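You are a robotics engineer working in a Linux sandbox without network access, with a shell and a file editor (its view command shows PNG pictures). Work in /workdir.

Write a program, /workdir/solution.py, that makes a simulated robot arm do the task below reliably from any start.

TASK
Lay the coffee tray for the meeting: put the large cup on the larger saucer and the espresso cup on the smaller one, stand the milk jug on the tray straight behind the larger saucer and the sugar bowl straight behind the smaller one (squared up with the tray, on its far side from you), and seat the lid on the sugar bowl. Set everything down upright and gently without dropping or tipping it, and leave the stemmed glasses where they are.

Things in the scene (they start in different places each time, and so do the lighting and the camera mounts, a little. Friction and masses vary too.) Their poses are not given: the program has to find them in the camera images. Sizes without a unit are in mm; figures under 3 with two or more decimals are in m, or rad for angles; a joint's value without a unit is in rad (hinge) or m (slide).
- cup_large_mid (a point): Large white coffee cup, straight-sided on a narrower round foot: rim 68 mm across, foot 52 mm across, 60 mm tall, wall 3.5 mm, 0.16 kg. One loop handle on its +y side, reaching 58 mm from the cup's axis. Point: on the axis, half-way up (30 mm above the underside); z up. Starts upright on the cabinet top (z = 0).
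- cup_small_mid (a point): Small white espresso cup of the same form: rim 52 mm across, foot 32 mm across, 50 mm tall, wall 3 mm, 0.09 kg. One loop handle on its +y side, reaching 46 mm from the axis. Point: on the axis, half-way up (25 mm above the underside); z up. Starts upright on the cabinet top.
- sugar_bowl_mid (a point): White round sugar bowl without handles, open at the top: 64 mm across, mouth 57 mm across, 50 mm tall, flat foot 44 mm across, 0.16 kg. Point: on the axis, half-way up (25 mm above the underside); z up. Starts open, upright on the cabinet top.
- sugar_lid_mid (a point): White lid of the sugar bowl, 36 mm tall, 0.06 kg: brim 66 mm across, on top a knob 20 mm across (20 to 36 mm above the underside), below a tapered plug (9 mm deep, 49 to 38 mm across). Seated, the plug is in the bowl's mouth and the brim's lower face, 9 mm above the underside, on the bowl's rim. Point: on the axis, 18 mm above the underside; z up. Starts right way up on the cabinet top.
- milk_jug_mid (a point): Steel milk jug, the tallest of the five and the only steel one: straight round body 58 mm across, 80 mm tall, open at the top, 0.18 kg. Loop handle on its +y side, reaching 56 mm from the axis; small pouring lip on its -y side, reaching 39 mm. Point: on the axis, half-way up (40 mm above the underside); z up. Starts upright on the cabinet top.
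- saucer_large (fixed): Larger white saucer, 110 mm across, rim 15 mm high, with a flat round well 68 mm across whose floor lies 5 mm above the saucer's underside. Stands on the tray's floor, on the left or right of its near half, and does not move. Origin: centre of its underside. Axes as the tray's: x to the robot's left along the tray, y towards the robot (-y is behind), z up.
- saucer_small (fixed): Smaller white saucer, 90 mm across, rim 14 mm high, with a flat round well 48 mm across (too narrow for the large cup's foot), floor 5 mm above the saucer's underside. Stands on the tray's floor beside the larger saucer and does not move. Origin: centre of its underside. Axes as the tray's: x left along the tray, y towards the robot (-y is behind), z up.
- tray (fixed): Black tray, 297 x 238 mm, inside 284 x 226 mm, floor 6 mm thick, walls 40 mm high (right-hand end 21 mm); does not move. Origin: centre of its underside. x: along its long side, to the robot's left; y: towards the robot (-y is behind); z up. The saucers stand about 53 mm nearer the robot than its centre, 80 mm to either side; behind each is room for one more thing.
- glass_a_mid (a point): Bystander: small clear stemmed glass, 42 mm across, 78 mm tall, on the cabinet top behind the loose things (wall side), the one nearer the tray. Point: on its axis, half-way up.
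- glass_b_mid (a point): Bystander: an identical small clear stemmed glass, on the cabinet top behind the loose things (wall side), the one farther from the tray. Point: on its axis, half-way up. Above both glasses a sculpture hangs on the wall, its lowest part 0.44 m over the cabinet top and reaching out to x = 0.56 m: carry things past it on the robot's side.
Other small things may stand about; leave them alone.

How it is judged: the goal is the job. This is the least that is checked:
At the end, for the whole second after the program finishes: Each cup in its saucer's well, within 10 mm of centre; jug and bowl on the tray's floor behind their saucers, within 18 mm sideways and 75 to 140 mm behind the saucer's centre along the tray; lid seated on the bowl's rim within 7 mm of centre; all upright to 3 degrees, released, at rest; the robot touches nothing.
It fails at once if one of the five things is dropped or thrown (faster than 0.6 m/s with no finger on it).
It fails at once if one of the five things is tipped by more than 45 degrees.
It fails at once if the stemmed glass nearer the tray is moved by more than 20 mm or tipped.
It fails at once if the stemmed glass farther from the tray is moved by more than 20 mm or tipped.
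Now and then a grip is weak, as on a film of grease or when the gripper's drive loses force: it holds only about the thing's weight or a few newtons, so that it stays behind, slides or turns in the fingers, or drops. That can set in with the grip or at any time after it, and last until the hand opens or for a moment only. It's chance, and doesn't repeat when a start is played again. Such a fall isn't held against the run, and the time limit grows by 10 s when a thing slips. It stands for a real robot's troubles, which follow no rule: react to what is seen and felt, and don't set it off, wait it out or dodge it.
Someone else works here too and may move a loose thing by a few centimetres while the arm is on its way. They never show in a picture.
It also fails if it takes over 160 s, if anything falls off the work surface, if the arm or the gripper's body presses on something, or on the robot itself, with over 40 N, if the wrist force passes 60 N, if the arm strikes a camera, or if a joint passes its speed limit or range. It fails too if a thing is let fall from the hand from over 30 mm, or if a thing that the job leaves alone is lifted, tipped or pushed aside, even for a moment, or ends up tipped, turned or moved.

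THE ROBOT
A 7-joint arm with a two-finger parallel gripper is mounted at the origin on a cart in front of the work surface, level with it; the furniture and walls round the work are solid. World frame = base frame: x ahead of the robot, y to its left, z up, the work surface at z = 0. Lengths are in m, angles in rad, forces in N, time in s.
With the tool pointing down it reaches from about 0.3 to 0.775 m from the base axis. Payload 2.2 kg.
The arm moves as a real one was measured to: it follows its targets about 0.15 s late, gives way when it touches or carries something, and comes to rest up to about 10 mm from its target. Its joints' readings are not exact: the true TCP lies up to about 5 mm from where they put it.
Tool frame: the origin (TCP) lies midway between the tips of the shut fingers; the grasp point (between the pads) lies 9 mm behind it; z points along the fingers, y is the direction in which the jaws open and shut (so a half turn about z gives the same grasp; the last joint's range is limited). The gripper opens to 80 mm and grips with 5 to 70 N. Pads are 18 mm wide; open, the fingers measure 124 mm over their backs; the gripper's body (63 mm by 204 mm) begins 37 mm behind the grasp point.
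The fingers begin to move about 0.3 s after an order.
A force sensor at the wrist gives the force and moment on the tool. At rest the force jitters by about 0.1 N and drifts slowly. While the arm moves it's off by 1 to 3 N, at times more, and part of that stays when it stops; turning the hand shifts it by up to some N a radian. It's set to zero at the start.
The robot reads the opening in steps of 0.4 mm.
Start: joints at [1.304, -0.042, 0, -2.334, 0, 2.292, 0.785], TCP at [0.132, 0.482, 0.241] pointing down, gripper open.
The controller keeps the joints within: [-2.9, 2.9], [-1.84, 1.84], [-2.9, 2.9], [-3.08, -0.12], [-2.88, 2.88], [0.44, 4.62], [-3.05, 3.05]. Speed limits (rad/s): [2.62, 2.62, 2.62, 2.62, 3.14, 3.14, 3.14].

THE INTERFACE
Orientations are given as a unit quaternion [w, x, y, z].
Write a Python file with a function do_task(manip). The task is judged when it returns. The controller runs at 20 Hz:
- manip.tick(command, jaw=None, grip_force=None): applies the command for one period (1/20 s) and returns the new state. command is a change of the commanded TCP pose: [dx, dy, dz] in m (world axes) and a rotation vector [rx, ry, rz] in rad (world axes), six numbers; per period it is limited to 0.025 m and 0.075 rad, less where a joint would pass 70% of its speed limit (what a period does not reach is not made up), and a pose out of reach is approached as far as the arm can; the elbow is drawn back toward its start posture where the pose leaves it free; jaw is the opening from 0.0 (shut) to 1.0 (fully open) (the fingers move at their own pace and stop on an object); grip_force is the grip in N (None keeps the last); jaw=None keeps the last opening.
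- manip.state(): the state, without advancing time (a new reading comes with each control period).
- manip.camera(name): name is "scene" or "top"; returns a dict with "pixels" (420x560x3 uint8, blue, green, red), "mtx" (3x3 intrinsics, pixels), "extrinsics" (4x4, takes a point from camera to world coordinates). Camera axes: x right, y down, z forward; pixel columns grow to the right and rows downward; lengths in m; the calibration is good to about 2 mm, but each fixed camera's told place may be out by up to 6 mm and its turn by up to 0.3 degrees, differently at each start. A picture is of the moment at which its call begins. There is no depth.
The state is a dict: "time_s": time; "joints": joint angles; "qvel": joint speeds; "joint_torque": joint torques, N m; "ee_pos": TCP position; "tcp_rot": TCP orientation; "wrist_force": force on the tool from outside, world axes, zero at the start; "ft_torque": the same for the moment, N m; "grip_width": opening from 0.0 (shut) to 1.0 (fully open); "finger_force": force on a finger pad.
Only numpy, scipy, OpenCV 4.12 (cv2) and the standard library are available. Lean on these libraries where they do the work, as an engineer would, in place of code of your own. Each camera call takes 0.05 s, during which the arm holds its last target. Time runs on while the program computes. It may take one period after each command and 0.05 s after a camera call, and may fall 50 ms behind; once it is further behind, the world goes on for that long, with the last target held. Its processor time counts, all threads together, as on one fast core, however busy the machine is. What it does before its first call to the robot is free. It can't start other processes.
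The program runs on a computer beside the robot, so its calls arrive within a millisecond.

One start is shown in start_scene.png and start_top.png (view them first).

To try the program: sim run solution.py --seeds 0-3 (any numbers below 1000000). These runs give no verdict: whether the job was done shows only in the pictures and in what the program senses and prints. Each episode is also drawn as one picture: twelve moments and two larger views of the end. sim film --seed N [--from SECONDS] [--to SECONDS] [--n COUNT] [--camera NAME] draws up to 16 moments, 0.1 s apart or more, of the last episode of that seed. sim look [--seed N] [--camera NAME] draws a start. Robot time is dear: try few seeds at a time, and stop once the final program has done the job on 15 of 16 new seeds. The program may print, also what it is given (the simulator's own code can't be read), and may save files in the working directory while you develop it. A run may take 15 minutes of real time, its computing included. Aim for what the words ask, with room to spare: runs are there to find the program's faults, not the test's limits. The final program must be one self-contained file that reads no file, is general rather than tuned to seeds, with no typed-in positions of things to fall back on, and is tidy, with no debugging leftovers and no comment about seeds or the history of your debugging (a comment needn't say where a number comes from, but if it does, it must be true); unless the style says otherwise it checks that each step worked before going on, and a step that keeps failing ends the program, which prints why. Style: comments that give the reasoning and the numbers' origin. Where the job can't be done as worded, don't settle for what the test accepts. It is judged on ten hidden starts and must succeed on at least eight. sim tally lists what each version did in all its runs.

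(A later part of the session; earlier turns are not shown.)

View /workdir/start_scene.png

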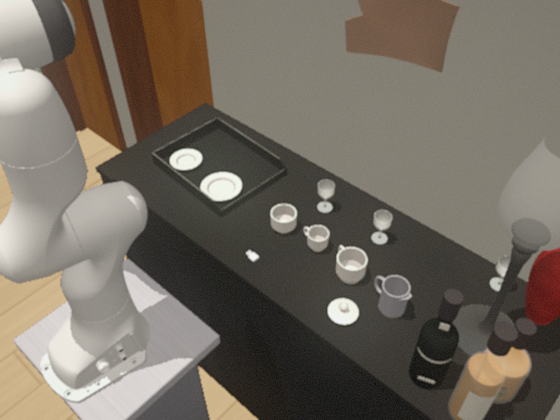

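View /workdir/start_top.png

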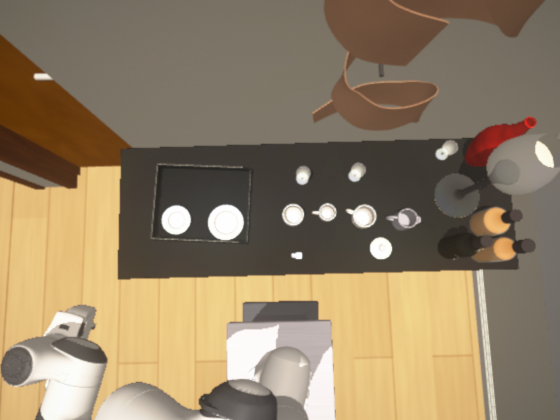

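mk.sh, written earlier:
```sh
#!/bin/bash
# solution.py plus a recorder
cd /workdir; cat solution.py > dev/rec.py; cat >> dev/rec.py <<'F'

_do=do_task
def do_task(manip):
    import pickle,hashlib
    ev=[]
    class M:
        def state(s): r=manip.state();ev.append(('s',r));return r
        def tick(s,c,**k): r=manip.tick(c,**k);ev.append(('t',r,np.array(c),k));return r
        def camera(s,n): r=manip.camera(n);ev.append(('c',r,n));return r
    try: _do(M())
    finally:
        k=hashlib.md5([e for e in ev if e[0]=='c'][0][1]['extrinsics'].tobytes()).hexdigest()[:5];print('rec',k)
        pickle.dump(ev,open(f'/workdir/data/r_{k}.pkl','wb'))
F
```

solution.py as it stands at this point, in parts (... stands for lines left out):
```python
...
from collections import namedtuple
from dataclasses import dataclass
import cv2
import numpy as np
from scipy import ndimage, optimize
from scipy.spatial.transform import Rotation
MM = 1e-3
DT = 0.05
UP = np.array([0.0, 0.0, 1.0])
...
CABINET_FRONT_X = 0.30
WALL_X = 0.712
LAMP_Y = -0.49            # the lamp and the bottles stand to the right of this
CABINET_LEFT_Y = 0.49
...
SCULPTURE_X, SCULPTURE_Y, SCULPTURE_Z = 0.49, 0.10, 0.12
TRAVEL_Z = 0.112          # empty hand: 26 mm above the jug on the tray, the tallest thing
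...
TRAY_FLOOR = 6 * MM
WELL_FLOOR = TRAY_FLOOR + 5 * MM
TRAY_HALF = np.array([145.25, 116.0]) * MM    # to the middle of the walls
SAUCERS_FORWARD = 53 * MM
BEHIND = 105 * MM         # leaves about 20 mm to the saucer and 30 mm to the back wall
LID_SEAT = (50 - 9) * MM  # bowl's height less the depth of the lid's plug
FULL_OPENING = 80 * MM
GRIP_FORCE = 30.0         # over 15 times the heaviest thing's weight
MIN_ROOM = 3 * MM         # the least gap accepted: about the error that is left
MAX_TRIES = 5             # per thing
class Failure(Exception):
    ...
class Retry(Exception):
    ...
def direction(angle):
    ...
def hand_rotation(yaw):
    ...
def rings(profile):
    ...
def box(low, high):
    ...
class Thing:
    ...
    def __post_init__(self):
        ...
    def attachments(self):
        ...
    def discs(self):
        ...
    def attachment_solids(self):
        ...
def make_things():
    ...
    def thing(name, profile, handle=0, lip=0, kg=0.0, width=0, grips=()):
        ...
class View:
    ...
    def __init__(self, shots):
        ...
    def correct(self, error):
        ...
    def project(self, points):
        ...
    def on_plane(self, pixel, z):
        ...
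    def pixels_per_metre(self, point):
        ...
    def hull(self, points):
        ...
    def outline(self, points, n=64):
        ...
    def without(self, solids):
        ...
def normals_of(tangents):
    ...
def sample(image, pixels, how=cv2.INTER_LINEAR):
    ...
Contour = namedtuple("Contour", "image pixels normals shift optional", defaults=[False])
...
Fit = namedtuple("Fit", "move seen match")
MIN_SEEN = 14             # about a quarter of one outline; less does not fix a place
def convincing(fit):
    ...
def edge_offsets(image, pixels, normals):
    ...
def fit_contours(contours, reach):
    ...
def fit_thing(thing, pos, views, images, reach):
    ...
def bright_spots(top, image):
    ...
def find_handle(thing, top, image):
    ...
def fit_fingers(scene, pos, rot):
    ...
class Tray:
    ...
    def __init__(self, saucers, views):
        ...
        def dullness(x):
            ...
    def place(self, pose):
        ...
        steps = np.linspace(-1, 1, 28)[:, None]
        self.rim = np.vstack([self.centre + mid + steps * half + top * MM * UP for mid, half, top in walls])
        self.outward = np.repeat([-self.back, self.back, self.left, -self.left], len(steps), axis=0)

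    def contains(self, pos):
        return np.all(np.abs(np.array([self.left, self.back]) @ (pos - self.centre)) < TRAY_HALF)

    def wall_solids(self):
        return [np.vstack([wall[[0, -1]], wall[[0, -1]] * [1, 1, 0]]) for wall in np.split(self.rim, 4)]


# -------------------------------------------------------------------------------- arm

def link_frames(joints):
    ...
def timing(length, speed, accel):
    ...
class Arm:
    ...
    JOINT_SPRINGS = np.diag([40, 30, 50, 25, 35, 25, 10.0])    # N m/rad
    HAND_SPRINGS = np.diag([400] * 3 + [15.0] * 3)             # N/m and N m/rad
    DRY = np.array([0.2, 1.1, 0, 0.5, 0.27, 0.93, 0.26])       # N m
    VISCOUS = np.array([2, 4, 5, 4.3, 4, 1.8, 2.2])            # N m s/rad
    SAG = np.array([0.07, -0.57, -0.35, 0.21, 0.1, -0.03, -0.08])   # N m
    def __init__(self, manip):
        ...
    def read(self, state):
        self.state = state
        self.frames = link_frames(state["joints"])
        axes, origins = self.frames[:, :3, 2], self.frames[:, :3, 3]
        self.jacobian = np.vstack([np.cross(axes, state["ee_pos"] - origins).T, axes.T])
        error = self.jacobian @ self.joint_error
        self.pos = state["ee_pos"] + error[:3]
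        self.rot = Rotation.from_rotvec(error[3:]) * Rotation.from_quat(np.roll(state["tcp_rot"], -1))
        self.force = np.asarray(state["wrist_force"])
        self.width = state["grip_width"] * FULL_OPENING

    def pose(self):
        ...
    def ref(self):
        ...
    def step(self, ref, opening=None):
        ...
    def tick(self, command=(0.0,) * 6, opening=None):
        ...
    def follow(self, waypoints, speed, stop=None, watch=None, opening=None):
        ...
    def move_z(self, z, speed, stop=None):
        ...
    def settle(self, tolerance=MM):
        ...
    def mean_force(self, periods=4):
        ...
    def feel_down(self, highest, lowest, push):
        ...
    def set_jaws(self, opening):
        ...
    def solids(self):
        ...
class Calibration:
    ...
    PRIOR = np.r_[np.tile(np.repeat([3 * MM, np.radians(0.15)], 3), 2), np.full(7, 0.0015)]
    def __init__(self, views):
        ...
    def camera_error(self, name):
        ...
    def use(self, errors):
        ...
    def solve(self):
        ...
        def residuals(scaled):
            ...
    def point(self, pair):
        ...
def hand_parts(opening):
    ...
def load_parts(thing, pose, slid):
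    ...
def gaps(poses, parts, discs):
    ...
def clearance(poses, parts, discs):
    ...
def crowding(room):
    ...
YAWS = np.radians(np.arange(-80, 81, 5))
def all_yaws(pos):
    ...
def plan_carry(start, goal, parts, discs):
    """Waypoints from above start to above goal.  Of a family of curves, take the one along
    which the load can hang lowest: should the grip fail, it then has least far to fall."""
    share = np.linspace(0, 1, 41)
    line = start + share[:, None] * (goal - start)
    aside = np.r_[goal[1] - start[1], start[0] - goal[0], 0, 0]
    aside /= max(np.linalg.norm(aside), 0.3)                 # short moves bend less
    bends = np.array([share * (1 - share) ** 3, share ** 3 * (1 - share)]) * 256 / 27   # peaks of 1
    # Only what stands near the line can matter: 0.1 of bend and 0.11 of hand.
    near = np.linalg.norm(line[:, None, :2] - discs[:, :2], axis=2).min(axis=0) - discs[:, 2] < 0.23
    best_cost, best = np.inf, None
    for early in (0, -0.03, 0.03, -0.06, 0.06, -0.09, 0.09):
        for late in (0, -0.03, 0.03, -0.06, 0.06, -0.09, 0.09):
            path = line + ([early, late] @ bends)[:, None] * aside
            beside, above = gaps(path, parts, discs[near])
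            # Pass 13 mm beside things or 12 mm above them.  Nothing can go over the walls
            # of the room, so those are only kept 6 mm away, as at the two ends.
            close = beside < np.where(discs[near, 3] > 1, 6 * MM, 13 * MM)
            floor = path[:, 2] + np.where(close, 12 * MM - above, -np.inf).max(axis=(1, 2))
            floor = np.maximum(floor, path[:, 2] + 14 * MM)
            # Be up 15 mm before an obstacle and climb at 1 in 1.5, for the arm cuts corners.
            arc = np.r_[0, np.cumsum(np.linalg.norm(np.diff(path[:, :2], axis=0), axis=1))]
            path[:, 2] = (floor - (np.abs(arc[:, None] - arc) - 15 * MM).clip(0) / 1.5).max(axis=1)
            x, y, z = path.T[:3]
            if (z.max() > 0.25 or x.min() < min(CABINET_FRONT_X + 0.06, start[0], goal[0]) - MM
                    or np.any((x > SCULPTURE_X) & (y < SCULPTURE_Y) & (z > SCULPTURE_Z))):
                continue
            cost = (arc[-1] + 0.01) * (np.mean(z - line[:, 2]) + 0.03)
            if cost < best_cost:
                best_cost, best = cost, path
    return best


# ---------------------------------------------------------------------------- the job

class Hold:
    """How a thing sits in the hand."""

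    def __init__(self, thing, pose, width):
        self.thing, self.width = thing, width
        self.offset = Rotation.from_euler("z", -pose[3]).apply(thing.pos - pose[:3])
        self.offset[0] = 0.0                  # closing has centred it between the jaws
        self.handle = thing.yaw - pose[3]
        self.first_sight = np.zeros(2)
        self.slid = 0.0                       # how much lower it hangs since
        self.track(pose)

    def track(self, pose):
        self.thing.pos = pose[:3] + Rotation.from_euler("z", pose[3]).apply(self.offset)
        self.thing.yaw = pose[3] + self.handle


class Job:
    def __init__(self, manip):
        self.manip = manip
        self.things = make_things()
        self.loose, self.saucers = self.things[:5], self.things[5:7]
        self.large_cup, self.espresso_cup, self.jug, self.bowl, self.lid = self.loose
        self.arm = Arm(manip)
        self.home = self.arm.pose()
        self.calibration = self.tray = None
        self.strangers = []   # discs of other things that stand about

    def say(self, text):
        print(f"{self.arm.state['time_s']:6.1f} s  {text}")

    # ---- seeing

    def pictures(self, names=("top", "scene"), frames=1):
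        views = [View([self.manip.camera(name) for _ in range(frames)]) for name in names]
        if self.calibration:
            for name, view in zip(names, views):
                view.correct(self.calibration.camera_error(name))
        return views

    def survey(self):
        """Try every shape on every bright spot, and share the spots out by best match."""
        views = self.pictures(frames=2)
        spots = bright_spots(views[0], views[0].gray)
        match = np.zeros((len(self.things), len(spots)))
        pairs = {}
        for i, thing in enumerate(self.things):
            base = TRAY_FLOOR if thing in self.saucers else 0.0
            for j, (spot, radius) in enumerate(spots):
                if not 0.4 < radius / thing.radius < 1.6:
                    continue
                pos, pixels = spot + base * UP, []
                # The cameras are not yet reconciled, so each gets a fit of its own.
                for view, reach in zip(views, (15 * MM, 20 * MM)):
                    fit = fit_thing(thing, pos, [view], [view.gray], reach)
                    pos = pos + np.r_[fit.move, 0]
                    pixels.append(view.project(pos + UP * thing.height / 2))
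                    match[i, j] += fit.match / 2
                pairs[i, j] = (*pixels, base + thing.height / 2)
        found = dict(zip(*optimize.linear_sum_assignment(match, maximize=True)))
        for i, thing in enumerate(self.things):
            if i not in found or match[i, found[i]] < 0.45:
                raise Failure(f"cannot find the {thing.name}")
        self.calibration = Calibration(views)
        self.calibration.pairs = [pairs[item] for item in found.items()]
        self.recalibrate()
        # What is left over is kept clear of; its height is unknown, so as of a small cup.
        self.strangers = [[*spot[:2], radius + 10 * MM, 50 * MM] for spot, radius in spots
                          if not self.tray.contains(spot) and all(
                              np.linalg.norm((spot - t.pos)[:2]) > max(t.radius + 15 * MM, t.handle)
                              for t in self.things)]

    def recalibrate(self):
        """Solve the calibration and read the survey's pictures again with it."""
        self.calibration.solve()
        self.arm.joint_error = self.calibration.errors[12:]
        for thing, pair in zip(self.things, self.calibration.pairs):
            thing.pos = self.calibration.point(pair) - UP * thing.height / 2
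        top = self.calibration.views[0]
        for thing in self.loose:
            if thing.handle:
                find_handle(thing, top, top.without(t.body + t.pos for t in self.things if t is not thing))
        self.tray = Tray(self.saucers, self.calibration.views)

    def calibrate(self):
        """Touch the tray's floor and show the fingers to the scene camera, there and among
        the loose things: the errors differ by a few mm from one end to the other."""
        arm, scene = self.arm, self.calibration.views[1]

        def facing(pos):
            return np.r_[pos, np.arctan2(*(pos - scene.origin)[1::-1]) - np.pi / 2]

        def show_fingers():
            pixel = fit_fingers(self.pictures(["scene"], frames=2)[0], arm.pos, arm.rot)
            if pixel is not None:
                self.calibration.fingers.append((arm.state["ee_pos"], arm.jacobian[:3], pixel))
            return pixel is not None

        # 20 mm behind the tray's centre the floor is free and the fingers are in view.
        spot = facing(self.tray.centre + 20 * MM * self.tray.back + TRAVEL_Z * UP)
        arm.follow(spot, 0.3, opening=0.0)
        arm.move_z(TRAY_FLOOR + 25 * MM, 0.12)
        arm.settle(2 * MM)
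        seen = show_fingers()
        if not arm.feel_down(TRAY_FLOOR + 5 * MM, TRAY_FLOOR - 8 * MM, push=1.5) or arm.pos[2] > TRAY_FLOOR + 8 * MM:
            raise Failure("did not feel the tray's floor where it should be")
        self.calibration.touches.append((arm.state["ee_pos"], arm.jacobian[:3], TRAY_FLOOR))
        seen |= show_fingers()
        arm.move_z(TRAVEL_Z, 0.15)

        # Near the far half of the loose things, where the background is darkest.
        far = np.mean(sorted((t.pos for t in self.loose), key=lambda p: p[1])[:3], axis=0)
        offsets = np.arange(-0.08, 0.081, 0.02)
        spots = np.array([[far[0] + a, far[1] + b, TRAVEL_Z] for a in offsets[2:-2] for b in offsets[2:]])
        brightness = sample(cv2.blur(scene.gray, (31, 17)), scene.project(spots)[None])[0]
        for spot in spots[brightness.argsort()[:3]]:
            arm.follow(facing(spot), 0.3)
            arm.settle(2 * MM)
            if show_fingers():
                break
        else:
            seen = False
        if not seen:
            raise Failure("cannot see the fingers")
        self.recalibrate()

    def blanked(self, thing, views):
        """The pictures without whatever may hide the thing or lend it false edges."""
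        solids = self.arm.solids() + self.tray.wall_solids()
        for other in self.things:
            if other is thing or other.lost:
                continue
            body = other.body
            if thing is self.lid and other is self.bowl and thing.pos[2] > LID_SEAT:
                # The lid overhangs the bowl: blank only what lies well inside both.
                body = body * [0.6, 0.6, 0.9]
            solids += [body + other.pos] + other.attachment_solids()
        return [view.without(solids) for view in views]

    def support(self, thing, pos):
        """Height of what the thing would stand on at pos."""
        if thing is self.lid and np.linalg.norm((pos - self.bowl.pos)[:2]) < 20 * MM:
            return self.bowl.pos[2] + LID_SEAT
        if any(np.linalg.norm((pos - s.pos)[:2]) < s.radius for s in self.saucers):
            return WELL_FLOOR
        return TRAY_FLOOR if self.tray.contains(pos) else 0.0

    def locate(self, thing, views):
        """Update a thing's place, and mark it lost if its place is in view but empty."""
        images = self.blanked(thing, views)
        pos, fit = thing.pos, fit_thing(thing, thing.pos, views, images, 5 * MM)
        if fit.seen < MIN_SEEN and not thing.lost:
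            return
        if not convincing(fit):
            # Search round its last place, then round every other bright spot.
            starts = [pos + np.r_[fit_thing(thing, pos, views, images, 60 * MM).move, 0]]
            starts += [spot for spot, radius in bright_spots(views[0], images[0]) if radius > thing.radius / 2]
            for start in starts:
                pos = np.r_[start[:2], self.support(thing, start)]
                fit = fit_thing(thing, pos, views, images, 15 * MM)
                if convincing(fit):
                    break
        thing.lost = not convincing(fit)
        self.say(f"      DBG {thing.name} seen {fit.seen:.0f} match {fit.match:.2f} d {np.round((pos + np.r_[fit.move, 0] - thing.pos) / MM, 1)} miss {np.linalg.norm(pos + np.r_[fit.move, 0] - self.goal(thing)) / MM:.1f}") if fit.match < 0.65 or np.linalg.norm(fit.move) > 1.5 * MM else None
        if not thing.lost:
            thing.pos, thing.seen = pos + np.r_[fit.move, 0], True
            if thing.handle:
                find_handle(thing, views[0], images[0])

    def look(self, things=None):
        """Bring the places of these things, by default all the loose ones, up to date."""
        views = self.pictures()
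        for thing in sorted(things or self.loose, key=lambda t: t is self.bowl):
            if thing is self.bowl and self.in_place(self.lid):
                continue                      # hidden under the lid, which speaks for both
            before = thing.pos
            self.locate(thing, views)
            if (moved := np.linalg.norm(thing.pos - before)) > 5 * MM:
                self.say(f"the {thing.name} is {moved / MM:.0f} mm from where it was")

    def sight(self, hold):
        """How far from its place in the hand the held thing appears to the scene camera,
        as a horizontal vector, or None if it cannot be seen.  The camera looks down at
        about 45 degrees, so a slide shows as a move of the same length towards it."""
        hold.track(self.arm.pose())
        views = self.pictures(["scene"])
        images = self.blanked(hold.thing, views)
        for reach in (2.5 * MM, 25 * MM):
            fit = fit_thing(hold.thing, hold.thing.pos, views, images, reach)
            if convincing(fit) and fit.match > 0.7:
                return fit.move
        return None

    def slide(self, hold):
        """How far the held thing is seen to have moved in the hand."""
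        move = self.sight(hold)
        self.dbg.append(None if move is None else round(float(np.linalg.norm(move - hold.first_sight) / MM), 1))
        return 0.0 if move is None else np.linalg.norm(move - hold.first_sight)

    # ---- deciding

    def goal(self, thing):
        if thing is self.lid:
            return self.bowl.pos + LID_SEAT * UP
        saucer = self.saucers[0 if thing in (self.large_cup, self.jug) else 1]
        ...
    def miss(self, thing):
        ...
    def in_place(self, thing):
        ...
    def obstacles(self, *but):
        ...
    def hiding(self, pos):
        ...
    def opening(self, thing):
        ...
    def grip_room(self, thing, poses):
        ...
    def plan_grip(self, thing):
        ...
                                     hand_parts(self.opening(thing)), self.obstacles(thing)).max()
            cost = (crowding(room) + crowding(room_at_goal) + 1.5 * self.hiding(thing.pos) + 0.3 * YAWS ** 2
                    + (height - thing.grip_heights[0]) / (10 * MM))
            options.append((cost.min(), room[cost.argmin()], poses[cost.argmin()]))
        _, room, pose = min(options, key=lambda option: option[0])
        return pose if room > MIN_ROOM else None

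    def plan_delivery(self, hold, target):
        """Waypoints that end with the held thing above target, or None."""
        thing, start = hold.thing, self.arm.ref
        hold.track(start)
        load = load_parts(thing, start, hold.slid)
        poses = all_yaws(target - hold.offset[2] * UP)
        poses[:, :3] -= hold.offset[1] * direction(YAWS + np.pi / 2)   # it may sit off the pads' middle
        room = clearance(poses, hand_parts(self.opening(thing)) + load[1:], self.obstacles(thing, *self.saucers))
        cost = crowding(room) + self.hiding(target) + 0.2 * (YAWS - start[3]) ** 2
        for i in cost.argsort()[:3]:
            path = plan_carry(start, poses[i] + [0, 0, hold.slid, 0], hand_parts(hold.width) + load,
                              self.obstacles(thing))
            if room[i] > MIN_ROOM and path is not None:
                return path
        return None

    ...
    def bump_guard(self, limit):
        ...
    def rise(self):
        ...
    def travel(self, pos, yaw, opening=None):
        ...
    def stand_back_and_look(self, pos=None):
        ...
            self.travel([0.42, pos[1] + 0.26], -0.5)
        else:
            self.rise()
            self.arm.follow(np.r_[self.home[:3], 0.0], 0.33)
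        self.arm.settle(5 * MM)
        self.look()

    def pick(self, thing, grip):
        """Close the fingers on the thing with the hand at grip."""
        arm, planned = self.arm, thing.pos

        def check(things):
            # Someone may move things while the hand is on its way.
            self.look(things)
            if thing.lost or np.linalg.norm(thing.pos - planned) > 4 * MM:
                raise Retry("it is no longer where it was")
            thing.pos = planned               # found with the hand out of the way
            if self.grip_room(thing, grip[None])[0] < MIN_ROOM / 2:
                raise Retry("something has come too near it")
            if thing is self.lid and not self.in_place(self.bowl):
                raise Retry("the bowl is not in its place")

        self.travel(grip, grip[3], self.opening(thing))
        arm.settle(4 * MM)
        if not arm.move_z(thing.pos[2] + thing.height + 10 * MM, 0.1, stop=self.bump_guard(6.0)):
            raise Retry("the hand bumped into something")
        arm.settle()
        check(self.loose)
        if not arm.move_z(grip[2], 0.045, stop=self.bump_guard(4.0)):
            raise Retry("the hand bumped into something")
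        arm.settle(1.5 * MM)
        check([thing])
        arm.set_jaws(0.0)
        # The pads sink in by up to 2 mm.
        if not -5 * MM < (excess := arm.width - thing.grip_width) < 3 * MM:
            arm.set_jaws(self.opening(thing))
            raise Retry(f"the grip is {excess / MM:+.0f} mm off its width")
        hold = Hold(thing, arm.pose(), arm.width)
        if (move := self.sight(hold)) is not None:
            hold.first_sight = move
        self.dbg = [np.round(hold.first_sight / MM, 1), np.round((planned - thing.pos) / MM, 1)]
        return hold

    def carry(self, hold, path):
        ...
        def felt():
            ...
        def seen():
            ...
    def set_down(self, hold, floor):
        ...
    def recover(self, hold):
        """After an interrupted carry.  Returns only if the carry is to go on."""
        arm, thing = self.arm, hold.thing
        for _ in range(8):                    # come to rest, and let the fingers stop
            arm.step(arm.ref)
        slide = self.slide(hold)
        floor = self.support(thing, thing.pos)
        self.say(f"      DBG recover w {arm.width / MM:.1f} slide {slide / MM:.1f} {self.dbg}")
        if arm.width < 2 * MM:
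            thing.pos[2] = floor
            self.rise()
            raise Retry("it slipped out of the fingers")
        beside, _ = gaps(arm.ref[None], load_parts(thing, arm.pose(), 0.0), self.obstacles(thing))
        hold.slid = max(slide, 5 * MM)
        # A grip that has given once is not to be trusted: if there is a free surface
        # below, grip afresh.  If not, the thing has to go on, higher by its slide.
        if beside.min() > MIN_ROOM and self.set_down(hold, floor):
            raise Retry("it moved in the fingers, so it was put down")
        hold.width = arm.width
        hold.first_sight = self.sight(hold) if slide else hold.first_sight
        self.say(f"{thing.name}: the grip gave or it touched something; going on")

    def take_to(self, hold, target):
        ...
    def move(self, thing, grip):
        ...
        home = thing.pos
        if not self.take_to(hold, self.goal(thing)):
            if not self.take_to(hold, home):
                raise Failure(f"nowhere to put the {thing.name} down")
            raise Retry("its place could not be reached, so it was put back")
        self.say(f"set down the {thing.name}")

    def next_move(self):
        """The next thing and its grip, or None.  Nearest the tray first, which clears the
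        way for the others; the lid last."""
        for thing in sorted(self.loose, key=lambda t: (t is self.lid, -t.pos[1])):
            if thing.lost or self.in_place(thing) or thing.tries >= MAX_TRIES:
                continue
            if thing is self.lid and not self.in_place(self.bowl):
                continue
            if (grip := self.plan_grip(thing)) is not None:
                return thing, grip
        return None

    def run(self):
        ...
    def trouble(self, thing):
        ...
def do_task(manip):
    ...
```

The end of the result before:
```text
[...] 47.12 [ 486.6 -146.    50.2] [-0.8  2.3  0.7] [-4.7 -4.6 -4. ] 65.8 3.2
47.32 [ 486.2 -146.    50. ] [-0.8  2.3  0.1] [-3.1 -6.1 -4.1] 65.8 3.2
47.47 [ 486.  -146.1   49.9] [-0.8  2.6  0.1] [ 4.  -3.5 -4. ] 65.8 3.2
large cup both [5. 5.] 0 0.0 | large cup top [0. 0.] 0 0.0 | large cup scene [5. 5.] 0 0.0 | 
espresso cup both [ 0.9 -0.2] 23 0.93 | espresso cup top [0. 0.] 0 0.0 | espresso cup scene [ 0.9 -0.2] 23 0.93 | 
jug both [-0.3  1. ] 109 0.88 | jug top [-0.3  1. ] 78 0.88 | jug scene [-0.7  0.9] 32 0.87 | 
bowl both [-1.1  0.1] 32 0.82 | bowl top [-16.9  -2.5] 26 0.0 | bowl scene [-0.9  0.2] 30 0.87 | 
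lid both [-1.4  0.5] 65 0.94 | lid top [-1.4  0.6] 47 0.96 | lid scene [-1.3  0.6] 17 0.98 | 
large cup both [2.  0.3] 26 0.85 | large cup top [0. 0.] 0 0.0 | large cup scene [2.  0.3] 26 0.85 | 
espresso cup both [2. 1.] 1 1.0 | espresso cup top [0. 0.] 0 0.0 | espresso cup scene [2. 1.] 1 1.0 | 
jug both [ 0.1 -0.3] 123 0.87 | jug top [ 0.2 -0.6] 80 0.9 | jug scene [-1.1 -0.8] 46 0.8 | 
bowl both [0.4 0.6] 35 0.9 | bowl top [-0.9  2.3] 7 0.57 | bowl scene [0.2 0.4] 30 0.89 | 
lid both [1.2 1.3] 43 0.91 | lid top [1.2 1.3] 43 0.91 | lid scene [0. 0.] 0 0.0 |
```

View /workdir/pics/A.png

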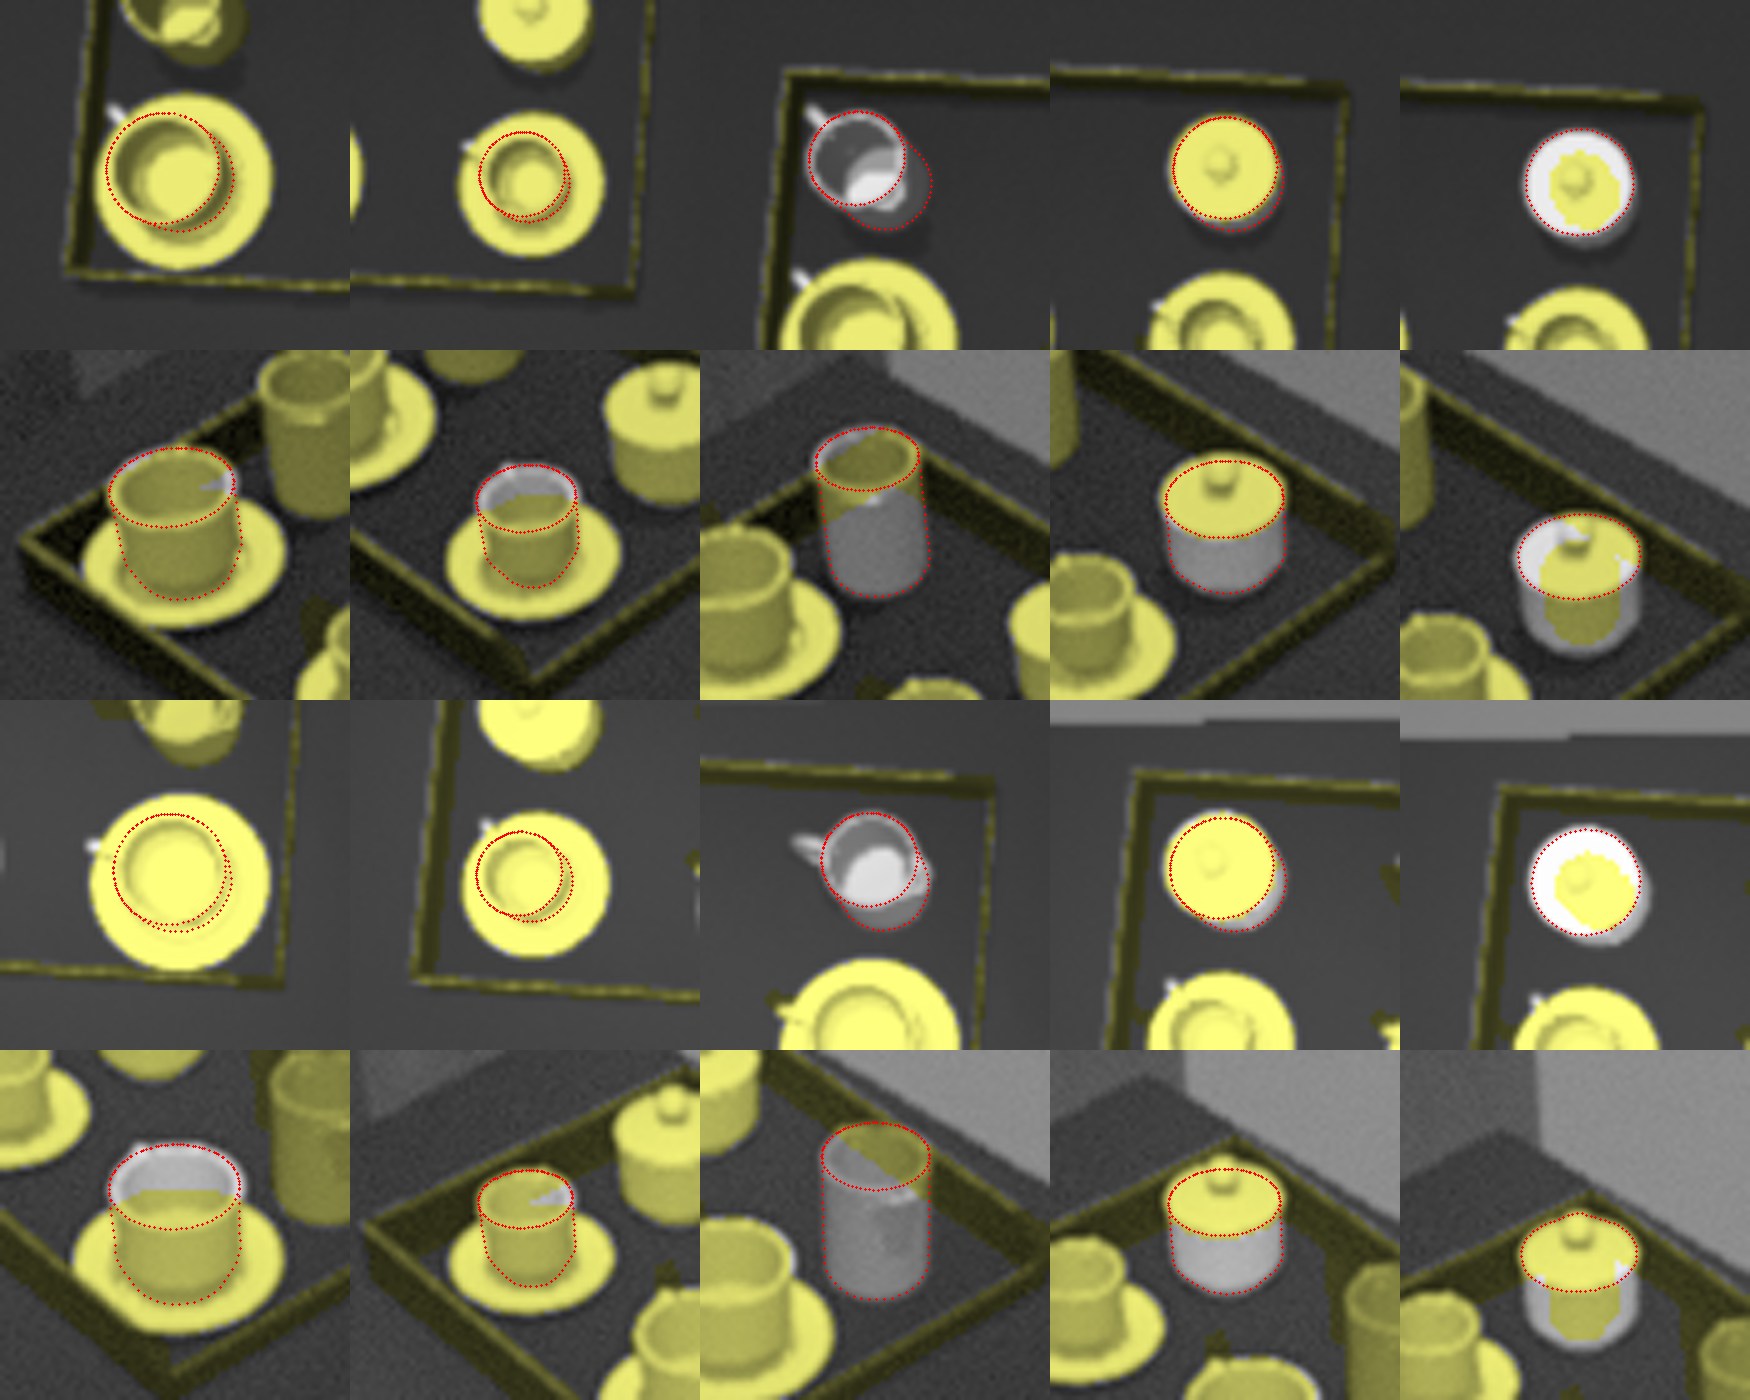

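```bash
cd /workdir; python3 - <<'E'
s=open('solution.py').read()
def rep(a,b):
    global s
    assert s.count(a)==1,a
    s=s.replace(a,b)
def cut(a,b,new):
    global s
    i=s.index(a);j=s.index(b,i);s=s[:i]+new+s[j:]
cut('    def wall_solids','\n\n# ----','''    def walls_between(self, a, b):
        """The walls, as solids, that have a on their outer side and b on their inner."""
        return [np.vstack([wall[[0, -1]], wall[[0, -1]] * [1, 1, 0]])
                for wall, out in zip(np.split(self.rim, 4), np.split(self.outward, 4))
                if (a - wall[0]) @ out[0] > 0 > (b - wall[0]) @ out[0]]
''')
rep("solids = self.arm.solids() + self.tray.wall_solids()","solids = self.arm.solids()")
rep("return [view.without(solids) for view in views]","return [view.without(solids + self.tray.walls_between(view.origin, thing.pos)) for view in views]")
rep('''and thing.pos[2] > LID_SEAT:
                # The lid overhangs''','''and self.in_place(thing):
                # The lid overhangs''')
rep('''        self.width = state["grip_width"] * FULL_OPENING
''','''        self.width = state["grip_width"] * FULL_OPENING
        self.squeeze = state["finger_force"]
''')
cut('    def sight(self','    # ---- deciding','''    def sight(self):
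        """How far from its place in the hand the held thing appears to the scene camera,
        as a horizontal vector, or None if it cannot be seen."""
        thing = self.hold.thing
        self.hold.track(self.arm.pose())
        views = self.pictures(["scene"])
        images = self.blanked(thing, views)
        # A find far from the expected place has to be all the more convincing.
        for reach, needed in ((2.5 * MM, 0.65), (25 * MM, 0.75)):
            fit = fit_thing(thing, thing.pos, views, images, reach)
            if fit.seen >= MIN_SEEN and fit.match > needed:
                return fit.move
        return None

    def slide(self):
        """How far the held thing is seen to have moved in the hand.  The camera looks down
        at about 45 degrees, so a slide shows as a move of about the same length."""
        move = self.sight()
        self.dbg.append(None if move is None else round(float(np.linalg.norm(move - self.hold.last_sight) / MM), 1))
        return 0.0 if move is None else np.linalg.norm(move - self.hold.last_sight)

    def note_sight(self):
        if (move := self.sight()) is not None:
            self.hold.last_sight = move

''')
rep("        self.first_sight = np.zeros(2)\n","        self.last_sight = np.zeros(2)         # where the camera had it at the last grip or stop\n")
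rep("# how much lower it hangs since","# how much lower it may hang than when gripped")
rep("self.calibration = self.tray = None","self.calibration = self.tray = self.hold = None")
rep('''    def plan_delivery(self, hold, target):
        """Waypoints that end with the held thing above target, or None."""
        thing, start = hold.thing, self.arm.ref
        hold.track(start)
        load = load_parts(thing, start, hold.slid)
''','''    def plan_delivery(self, target):
        """Waypoints that end with the held thing above target, or None."""
        hold, thing, start = self.hold, self.hold.thing, self.arm.ref.copy()
        hold.track(start)
        load = load_parts(thing, start, hold.slid)
        start[2] = self.support(thing, thing.pos) - hold.offset[2] + hold.slid
''')
cut('    def pick(self','    def next_move','''    def confirm(self, thing, others=()):
        """Look again: someone may move things while the hand is on its way."""
        planned = thing.pos
        self.look([thing, *others])
        if thing.lost or np.linalg.norm(thing.pos - planned) > 4 * MM:
            raise Retry("it is no longer where it was")
        thing.pos = planned                   # better than a view with the hand in the way

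    def reach_for(self, thing, grip):
        """Bring the open hand to grip, round the thing."""
        arm = self.arm
        self.travel(grip, grip[3], self.opening(thing))
        arm.settle(4 * MM)
        # Stop 10 mm above the thing for a last look and to let the arm come true.
        if not arm.move_z(thing.pos[2] + thing.height + 10 * MM, 0.1, stop=self.bump_guard(6.0)):
            raise Retry("the hand bumped into something")
        arm.settle()
        self.confirm(thing, [t for t in self.loose if t is not thing])
        if self.grip_room(thing, grip[None])[0] < MIN_ROOM / 2:
            raise Retry("something has come too near it")
        if thing is self.lid and not self.in_place(self.bowl):
            raise Retry("the bowl is not in its place")
        if not arm.move_z(grip[2], 0.045, stop=self.bump_guard(4.0)):
            raise Retry("the hand bumped into something")

    def close_on(self, thing):
        arm = self.arm
        arm.settle(1.5 * MM)
        self.confirm(thing)
        arm.set_jaws(0.0)
        # Good grips read up to 2.5 mm less than the thing's width.
        if not -5 * MM < (excess := arm.width - thing.grip_width) < 3 * MM:
            arm.set_jaws(self.opening(thing))
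            raise Retry(f"the grip is {excess / MM:+.0f} mm off its width")
        self.hold = Hold(thing, arm.pose(), arm.width)
        self.note_sight()
        self.dbg = [np.round(self.hold.last_sight / MM, 1)]

    def free_below(self):
        """Could the held thing be stood right here, with room to open the hand?"""
        thing, pose = self.hold.thing, self.arm.ref.copy()
        self.hold.track(pose)
        parts = load_parts(thing, pose, 0.0) + hand_parts(self.opening(thing))
        pose[2] = self.support(thing, thing.pos) - self.hold.offset[2]
        return clearance(pose[None], parts, self.obstacles(thing))[0] > 2 * MIN_ROOM

    def carry(self, path):
        """Follow the path; False at the first sign of a failing grip or of a knock."""
        arm, bumped = self.arm, self.bump_guard(7.0)

        def felt():
            # Stopping over other things would only add to the risk of a weak squeeze.
            return (arm.width < self.hold.width - 3 * MM or bumped()
                    or (arm.squeeze < GRIP_FORCE / 2 and self.free_below()))

        def seen():
            return self.slide() > 5 * MM      # firm grips read up to 3 mm

        # A thing that stays behind shows by the end of the lift, before it can be dragged.
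        if not arm.move_z(path[0, 2], 0.06, stop=felt):
            return False
        arm.settle(3 * MM)
        if seen() or not arm.follow(path[1:], 0.17, stop=felt, watch=seen):
            return False
        arm.settle()
        return arm.width > self.hold.width / 2

    def set_down(self, floor):
        """Lower the thing onto a surface at height floor and open the hand.  False, and still
        holding it, if it meets something higher up than a slide in the fingers explains."""
        arm, hold, thing = self.arm, self.hold, self.hold.thing
        z = floor - hold.offset[2]
        # If nothing is felt, a weak grip has let it ride up the fingers: it stands all the same.
        felt = arm.feel_down(z + hold.slid + 2 * MM, z - 3 * MM, push=thing.weight + 1.0)
        self.say(f"      DBG touch {felt} {(arm.pos[2] - z) / MM:.1f} xy {np.round((arm.pos - arm.ref[:3])[:2] / MM, 1)} {self.dbg}")
        if felt and arm.pos[2] - z > thing.height + hold.offset[2]:
            return False
        hold.track(arm.pose())
        thing.pos[2], thing.seen = floor, False
        arm.set_jaws(self.opening(thing))
        return True

    def recover(self):
        """After an interrupted carry.  Returns only with the thing in the hand."""
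        arm, hold, thing = self.arm, self.hold, self.hold.thing
        for _ in range(8):                    # come to rest, and let the fingers stop
            arm.step(arm.ref)
        slide = self.slide()
        floor = self.support(thing, thing.pos)
        self.say(f"      DBG recover w {arm.width / MM:.1f} slide {slide / MM:.1f} sq {arm.squeeze:.0f} {self.dbg}")
        if arm.width < hold.width / 2 and arm.width < 2 * MM:
            thing.pos[2], thing.seen = floor, False
            raise Retry("it slipped out of the fingers")
        hold.slid += max(slide, 3 * MM)
        # A grip that has given once is not to be trusted: if there is a free surface
        # below, grip afresh.  If not, the thing has to go on, higher by its slide.
        if self.free_below() and self.set_down(floor):
            self.say(f"{thing.name}: the grip gave; gripping afresh")
            arm.move_z(floor - hold.offset[2], 0.045, stop=self.bump_guard(4.0))
            self.close_on(thing)
        else:
            self.say(f"{thing.name}: the grip gave or it touched something; going on")
            hold.width = arm.width
            self.note_sight()

    def bowl_still_there(self):
        """With the hand over it the view is too poor to improve on the bowl's place, but
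        good enough to tell whether it has been moved."""
        planned = self.bowl.pos
        self.hold.track(self.arm.pose())
        self.locate(self.bowl, self.pictures())
        if np.linalg.norm(self.bowl.pos - planned) > 6 * MM:
            return False
        self.bowl.pos, self.bowl.lost = planned, False
        return True

    def take_to(self, target):
        """Stand the held thing at target.  False, and still holding it, if that cannot be."""
        for _ in range(MAX_TRIES):
            path = self.plan_delivery(target)
            if path is None:
                return False
            if self.carry(path):
                onto_bowl = target[2] > LID_SEAT
                return (not onto_bowl or self.bowl_still_there()) and self.set_down(target[2])
            self.recover()
        return False

    def move(self, thing, grip):
        self.reach_for(thing, grip)
        self.close_on(thing)
        origin = thing.pos
        if not self.take_to(self.goal(thing)):
            if not self.take_to(origin):
                raise Failure(f"cannot put the {thing.name} down")
            raise Retry("its place could not be reached, so it was put back")
        self.rise()
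        self.say(f"set down the {thing.name}")

''')
rep("if arm.width < hold.width / 2 and arm.width < 2 * MM:","if arm.width < 2 * MM:")
open('solution.py','w').write(s)
E
python3 dev/rp.py fe6ac 8557b f1a25 65d3e | grep cup | cut -d'|' -f1
cat > dev/inj.txt <<'E'

_do2=do_task
def do_task(manip):
    # faults: (grasp number, trigger y, kind)
    import hashlib
    key=hashlib.md5(manip.camera('top')['extrinsics'].tobytes()).hexdigest()[:5]
    plan=PLANS.get(key,PLANS['*']);print(key,plan)
    class M:
        n=0;held=False;until=-1;weak=False;done=set();s=manip.state();redo=False
        def state(s): return manip.state()
        def camera(s,n): return manip.camera(n)
        def tick(m,c,jaw=None,grip_force=None):
            s=m.s;t=s['time_s']
            if jaw is not None and jaw>0: m.held=False;m.weak=False
            if not m.held and jaw==0 and s['finger_force']>20 and s['grip_width']>.1: m.held=True;m.n+=1
            for f in plan:
                if m.held and f[0]==m.n and s['ee_pos'][1]>f[1] and f not in m.done and jaw is None:
                    m.done.add(f);print(f'{t:6.1f} INJECT',f,s['ee_pos'].round(3))
                    if f[2]=='weak': m.weak=True
                    else: m.until=t+f[2];m.w=min(1,s['grip_width']+3/80);m.redo=True
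            if t<m.until: jaw=m.w
            elif m.redo: jaw=0.;m.redo=False
            m.s=manip.tick(c,jaw=jaw,grip_force=5 if m.weak else grip_force);return m.s
    _do2(M())
E
dev/mk.sh; (cat dev/rec.py; echo "PLANS={'fe6ac':[(1,-1,'weak'),(3,-.1,.3),(5,.1,'weak')],'f104c':[(1,.02,.4),(4,-.2,.15)],'*':[(2,.08,.4),(4,.12,.12)]}"; cat dev/inj.txt) > dev/inj.py
sed -i 's/^        far = np.mean(sorted((t.pos for t in self.loose), key=lambda p: p\[1\])\[:3\], axis=0)/        far = np.array([.42,.1,0])/' dev/inj.py
sim run dev/inj.py --seeds 6,8,9 | cut -c1-200
```

```text
large cup both [1.3 1.1] 26 0.91 
espresso cup both [ 0.9 -0.2] 23 0.93 
large cup both [2.  0.3] 26 0.85 
espresso cup both [1.1 0.8] 24 0.96 
large cup both [1.2 0.7] 22 0.83 
espresso cup both [2.8 0.7] 25 0.87 
large cup both [2.  1.6] 24 0.86 
espresso cup both [2.2 1. ] 23 0.92 
seed 6: ran (110.02 s, 0.32 s of it while the program computed)
  peaks (forces smoothed over 0.04 s; joint_speed as a share of its limit): {'wrist_N': 8.94, 'joint_speed': 0.32}
  printed:
    fe6ac [(1, -1, 'weak'), (3, -0.1, 0.3), (5, 0.1, 'weak')]
      15.4 INJECT (1, -1, 'weak') [ 0.481 -0.04   0.045]
      15.9 s        DBG recover w 66.6 slide 0.2 sq 5 [array([-0.1, -0.6]), 0.2]
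      16.6 s        DBG touch True -0.1 xy [0.3 0.2] [array([-0.1, -0.6]), 0.2]
      17.3 s  large cup: the grip gave; gripping afresh
      25.2 s        DBG touch True 0.3 xy [-0.2 -0.1] [array([-0. , -0.4]), 0.3, 0.3, 0.0, 0.3, 0.6, 0.2, 0.4, None, None, None, 1.8, 1.7, None, None, None]
      27.1 s  set down the large cup
      35.7 INJECT (3, -0.1, 0.3) [ 0.485 -0.09   0.061]
      36.5 s        DBG recover w 56.0 slide 0.0 sq 30 [array([ 0.3, -0. ]), 0.4, 0.2, 0.5, 0.5, 0.8, 0.6, 0.7, None]
      37.2 s        DBG touch True 15.9 xy [1.4 1.6] [array([ 0.3, -0. ]), 0.4, 0.2, 0.5, 0.5, 0.8, 0.6, 0.7, None]
      37.9 s  jug: the grip gave; gripping afresh
      38.9 s        DBG jug seen 45 match 0.81 d [-9.1 -8.8  0. ] miss 341.1
      38.9 s  the jug is 13 mm from where it was
      38.9 s  jug: it is no longer where it was
      54.6 s        DBG touch True 0.4 xy [-0.1 -0.1] [array([ 0.1, -0.3]), 0.3, 0.6, 0.4, 0.6, 0.6, 0.5, None, 1.0, 1.2, 1.3, 0.9, 1.5, 1.7, 1.6]
      56.7 s  set down the jug
      67.7 INJECT (5, 0.1, 'weak') [0.463 0.102 0.059]
      71.0 s        DBG touch True 0.1 xy [-0.  -0.5] [array([-0.1,  0.1]), 0.3, 0.3, 0.2, 0.8, 0.2, 0.4, 0.8, 0.8, 0.8, 1.0, 1.1, 1.7, 2.2, 1.7, 1.7, None, None, None]
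      73.3 s  set down the espresso cup
      87.4 s        DBG touch True 0.2 xy [-0.1 -0.2] [array([ 1. , -0.6]), 0.2, 0.4, 0.3, 0.4, 0.4, 0.7, 0.8, 1.0, 1.2, 1.3, 1.6, 1.9, 1.8, 1.7, 1.5, 2.2, 1.9, 1.8, 2.1, 1.9, 1.8]
      89.7 s  set down the bowl
     103.9 s        DBG touch True 0.2 xy [-0.  -0.2] [array([ 0.3, -0.5]), 0.2, 0.2, 0.3, 0.3, 0.2, 0.1, 0.3, 0.6, 0.4, 0.6, 0.5, 0.5, 0.7, 0.5, 0.9, 1.0, 1.1, None, None]
     105.8 s  set down the lid
     108.5 s  the tray is laid; off centre: large cup 1.2 mm, espresso cup 0.7 mm, jug 1.1 mm, bowl 1.6 mm, lid 0.6 mm
    rec fe6ac
seed 8: ran (123.24 s, 0.29 s of it while the program computed)
  peaks (forces smoothed over 0.04 s; joint_speed as a share of its limit): {'wrist_N': 11.42, 'joint_speed': 0.39}; upsets: ['cup_large was moved 16 mm at 10.5 s']
  printed:
    f104c [(1, 0.02, 0.4), (4, -0.2, 0.15)]
      12.7 s        DBG espresso cup seen 37 match 0.77 d [-0.7 -1.6  0. ] miss 235.7
      12.7 s        DBG large cup seen 129 match 0.82 d [ 8.6 12.   0. ] miss 506.4
      12.7 s  the large cup is 15 mm from where it was
      17.4 INJECT (1, 0.02, 0.4) [0.463 0.021 0.044]
      18.2 s        DBG recover w 47.3 slide 0.0 sq 0 [array([-2.5, -0.5]), 0.6, 0.9, 0.7, 0.2, 0.5, 0.8, 1.2, 1.4, None]
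      20.3 s        DBG touch True 1.9 xy [ 0.7 -0.2] [array([-2.5, -0.5]), 0.6, 0.9, 0.7, 0.2, 0.5, 0.8, 1.2, 1.4, None]
      20.8 s  espresso cup: the grip gave; gripping afresh
      21.5 s        DBG espresso cup seen 27 match 0.83 d [-2.8 -8.1  0. ] miss 133.6
      21.5 s  the espresso cup is 9 mm from where it was
      21.5 s  espresso cup: it is no longer where it was
      24.9 s        DBG espresso cup seen 138 match 0.19 d [ -97.2 -126.3    0. ] miss 276.9
      28.6 s        DBG large cup seen 51 match 0.92 d [ 1.  -1.3  0. ] miss 507.0
      28.6 s        DBG espresso cup seen 0 match 0.00 d [ 54.8 -65.5   0. ] miss 206.6
      29.2 s  large cup: the hand bumped into something
      32.2 s        DBG large cup seen 158 match 0.82 d [ 2.5 -0.9  0. ] miss 506.7
      32.2 s        DBG espresso cup seen 137 match 0.23 d [ -95.6 -122.5    0. ] miss 272.8
      35.5 s        DBG large cup seen 50 match 0.91 d [ 0.7 -2.8  0. ] miss 509.6
      35.5 s        DBG espresso cup seen 20 match 0.12 d [ 55.1 -77.3   0. ] miss 218.0
      36.1 s  large cup: the hand bumped into something
      39.3 s        DBG large cup seen 160 match 0.86 d [ 0.7 -4.4  0. ] miss 511.1
      39.3 s        DBG espresso cup seen 134 match 0.19 d [ -97.1 -125.2    0. ] miss 275.9
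      42.4 s        DBG large cup seen 51 match 0.91 d [ 2.3 -1.6  0. ] miss 512.9
      42.4 s        DBG espresso cup seen 9 match 0.30 d [ 43.2 -71.1   0. ] miss 209.2
      43.0 s  large cup: the hand bumped into something
      46.0 s        DBG large cup seen 158 match 0.83 d [ 2.3 -0.8  0. ] miss 512.1
      46.0 s        DBG espresso cup seen 136 match 0.18 d [ -97.6 -126.7    0. ] miss 277.3
      49.1 s        DBG large cup seen 52 match 0.92 d [ 2.6 -1.7  0. ] miss 514.1
      49.1 s        DBG espresso cup seen 6 match 0.33 d [ 52.6 -71.1   0. ] miss 211.4
      49.8 s  large cup: the hand bumped into something
      52.8 s        DBG large cup seen 159 match 0.87 d [ 3.5 -0.8  0. ] miss 513.3
      52.8 s        DBG espresso cup seen 136 match 0.19 d [ -97.1 -126.2    0. ] miss 276.8
      56.0 s        DBG large cup seen 50 match 0.88 d [ 2.4 -0.8  0. ] miss 514.3
      56.0 s        DBG espresso cup seen 9 match 0.12 d [ 46.9 -75.4   0. ] miss 214.2
      56.6 s  large cup: the hand bumped into something
      59.6 s        DBG large cup seen 153 match 0.84 d [3.1 0.1 0. ] miss 513.4
      59.6 s        DBG espresso cup seen 138 match 0.19 d [ -97.3 -127.1    0. ] miss 277.7
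      63.2 s        DBG espresso cup seen 110 match 0.27 d [ -99.3 -129.2    0. ] miss 280.3
      63.2 s        DBG bowl seen 47 match 0.93 d [ 2.7 -0.5  0. ] miss 488.9
      63.9 s  bowl: the hand bumped into something
      67.0 s        DBG espresso cup seen 52 match 0.35 d [ -6.3 -47.4   0. ] miss 180.9
      67.0 s        DBG bowl seen 152 match 0.86 d [-0.  -1.8  0. ] miss 490.7
      70.3 s        DBG espresso cup seen 123 match 0.21 d [ -97.3 -126.2    0. ] miss 276.8
      70.3 s        DBG bowl seen 49 match 0.95 d [2.2 0.1 0. ] miss 490.2
      71.0 s  bowl: the hand bumped into something
      74.1 s        DBG espresso cup seen 59 match 0.40 d [ -6.4 -46.1   0. ] miss 179.6
      77.3 s        DBG espresso cup seen 121 match 0.19 d [ -98.  -126.7    0. ] miss 277.6
      77.3 s        DBG bowl seen 45 match 0.94 d [2.1 0.6 0. ] miss 490.7
      78.0 s  bowl: the hand bumped into something
      81.1 s        DBG espresso cup seen 57 match 0.43 d [ -4.7 -45.7   0. ] miss 179.1
      84.4 s        DBG espresso cup seen 120 match 0.22 d [ -97.6 -127.     0. ] miss 277.7
      84.4 s        DBG bowl seen 47 match 0.94 d [1.7 0.8 0. ] miss 490.3
      85.1 s  bowl: the hand bumped into something
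      88.2 s        DBG espresso cup seen 56 match 0.34 d [ -4.7 -47.8   0. ] miss 181.3
      91.4 s        DBG large cup seen 14 match 0.38 d [ 3.   6.4 -0. ] miss 507.3
      91.4 s        DBG espresso cup seen 122 match 0.22 d [ -97.6 -125.5    0. ] miss 276.3
      91.4 s        DBG bowl seen 47 match 0.94 d [1.8 0.7 0. ] miss 490.1
      92.1 s  bowl: the hand bumped into something
      95.2 s        DBG espresso cup seen 58 match 0.40 d [ -5.2 -47.3   0. ] miss 180.8
      97.7 s  jug: the hand bumped into something
      99.9 s        DBG espresso cup seen 0 match 0.00 d [-20.  -52.5   0. ] miss 186.9
      99.9 s  the jug is 22 mm from where it was
     102.2 s  jug: the hand bumped into something
     104.4 s        DBG espresso cup seen 20 match 0.12 d [-31.3 -73.4   0. ] miss 209.0
     104.4 s  the jug is 20 mm from where it was
     106.9 s  jug: the hand bumped into something
     109.3 s        DBG espresso cup seen 65 match 0.17 d [50.  47.7  0. ] miss 100.1
     109.3 s        DBG jug seen 163 match 0.79 d [ 1.4 -2.   0. ] miss 803.0
     111.6 s  jug: the hand bumped into something
     114.0 s        DBG espresso cup seen 65 match 0.17 d [49.6 47.8  0. ] miss 99.8
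     116.2 s  jug: the hand bumped into something
     118.6 s        DBG espresso cup seen 64 match 0.17 d [43.4 48.9  0. ] miss 95.8
     121.8 s        DBG espresso cup seen 138 match 0.17 d [ -97.  -126.4    0. ] miss 276.9
     121.8 s  giving up: the large cup is not in place after 5 tries; the espresso cup is not to be seen standing upright; the jug is not in place after 5 tries; the bowl is not in place after 5 tries
    rec f104c
seed 9: ran (117.52 s, 0.32 s of it while the program computed)
  peaks (forces smoothed over 0.04 s; joint_speed as a share of its limit): {'wrist_N': 8.71, 'joint_speed': 0.41}; upsets: ['cup_large was moved 22 mm at 11.2 s']
  printed:
    f1a25 [(2, 0.08, 0.4), (4, 0.12, 0.12)]
      13.2 s  the large cup is 21 mm from where it was
      17.8 s        DBG recover w 50.9 slide 0.5 sq 11 [array([-2.3, -0.1]), 0.2, 0.1, 0.3, 0.8, 0.5]
      19.9 s        DBG touch False -3.2 xy [-0.3 -0.1] [array([-2.3, -0.1]), 0.2, 0.1, 0.3, 0.8, 0.5]
      20.7 s  espresso cup: the grip gave; gripping afresh
      21.4 s        DBG espresso cup seen 30 match 0.88 d [-1.6  0.7  0. ] miss 155.6
      24.9 INJECT (2, 0.08, 0.4) [0.486 0.083 0.06 ]
      26.1 s        DBG recover w 4.4 slide 0.0 sq 27 [array([-1.5,  0.7]), 0.4, 0.2, 0.1, 0.2, 0.6, 0.2, 0.7, 0.5, None, None, None, None, None]
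      26.1 s  espresso cup: the grip gave or it touched something; going on
      29.0 s        DBG touch True 21.1 xy [ 5.  -3.7] [array([-1.5,  0.7]), 0.4, 0.2, 0.1, 0.2, 0.6, 0.2, 0.7, 0.5, None, None, None, None, None, None, None, None]
      31.5 s  set down the espresso cup
      31.5 s        DBG espresso cup seen 23 match 0.87 d [-9.   9.5  0. ] miss 7.1
      31.5 s  the espresso cup is 13 mm from where it was
      40.6 s        DBG touch True -0.0 xy [-0.1  0.2] [array([0., 0.]), None, None, None, None]
      42.9 s  set down the espresso cup
      49.3 s        DBG recover w 65.5 slide 0.7 sq 9 [array([-0.7, -0.2]), 0.7]
      50.1 s        DBG touch False -3.3 xy [-0.1 -0.2] [array([-0.7, -0.2]), 0.7]
      50.7 s  large cup: the grip gave; gripping afresh
      60.6 s        DBG touch True 0.3 xy [-0.1 -0.3] [array([0.1, 0.7]), 0.5, 0.2, 0.3, 0.8, 1.3, 1.3, 1.7, 1.9, 1.9, 1.6, 1.2, 1.6, 2.3, 2.4, 2.3, 2.3, None, None, None]
      62.6 s  set down the large cup
      76.5 s        DBG touch True 0.3 xy [-0.4  0. ] [array([0.3, 0.7]), 0.2, 0.1, 0.1, 0.5, 1.0, 1.3, 1.5, 1.8, 2.0, 2.3, 2.1, 2.2, 2.6, 2.0, 1.8, 2.7, 2.1, 1.3]
      78.7 s  set down the bowl
      95.0 s        DBG touch True 0.6 xy [-0.5 -0.1] [array([-0.5, -0.2]), 0.6, 1.0, 0.3, 0.7, 1.5, 1.6, 1.4, 1.4, 1.6, 1.8, 1.8, 2.0, 1.9, 1.8, 1.7, 2.1, 1.8, 2.0, 2.5, None, None, None, 0.9, 0.8, 1
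      97.1 s  set down the jug
     109.4 s        DBG bowl seen 48 match 0.88 d [-1.3 -0.9  0. ] miss 1.0
     111.2 s        DBG touch True 0.3 xy [ 0.3 -0.3] [array([-0.8,  0.4]), 0.3, 0.3, 0.2, 0.5, 0.9, 1.0, 0.9, 1.0, 1.1, 1.1, 1.1, 1.2, 1.0, 1.0, 0.9, 1.0, None, None, None]
     113.2 s  set down the lid
     116.0 s        DBG large cup seen 25 match 0.87 d [3.6 1.2 0. ] miss 3.7
     116.0 s  the tray is laid; off centre: large cup 3.7 mm, espresso cup 1.0 mm, jug 1.2 mm, bowl 0.6 mm, lid 1.2 mm
    rec f1a25
seed 6 drawn, picture: /workdir/pics/film_32_6.png
seed 8 drawn, picture: /workdir/pics/film_32_8.png
seed 9 drawn, picture: /workdir/pics/film_32_9.png
3 run
```

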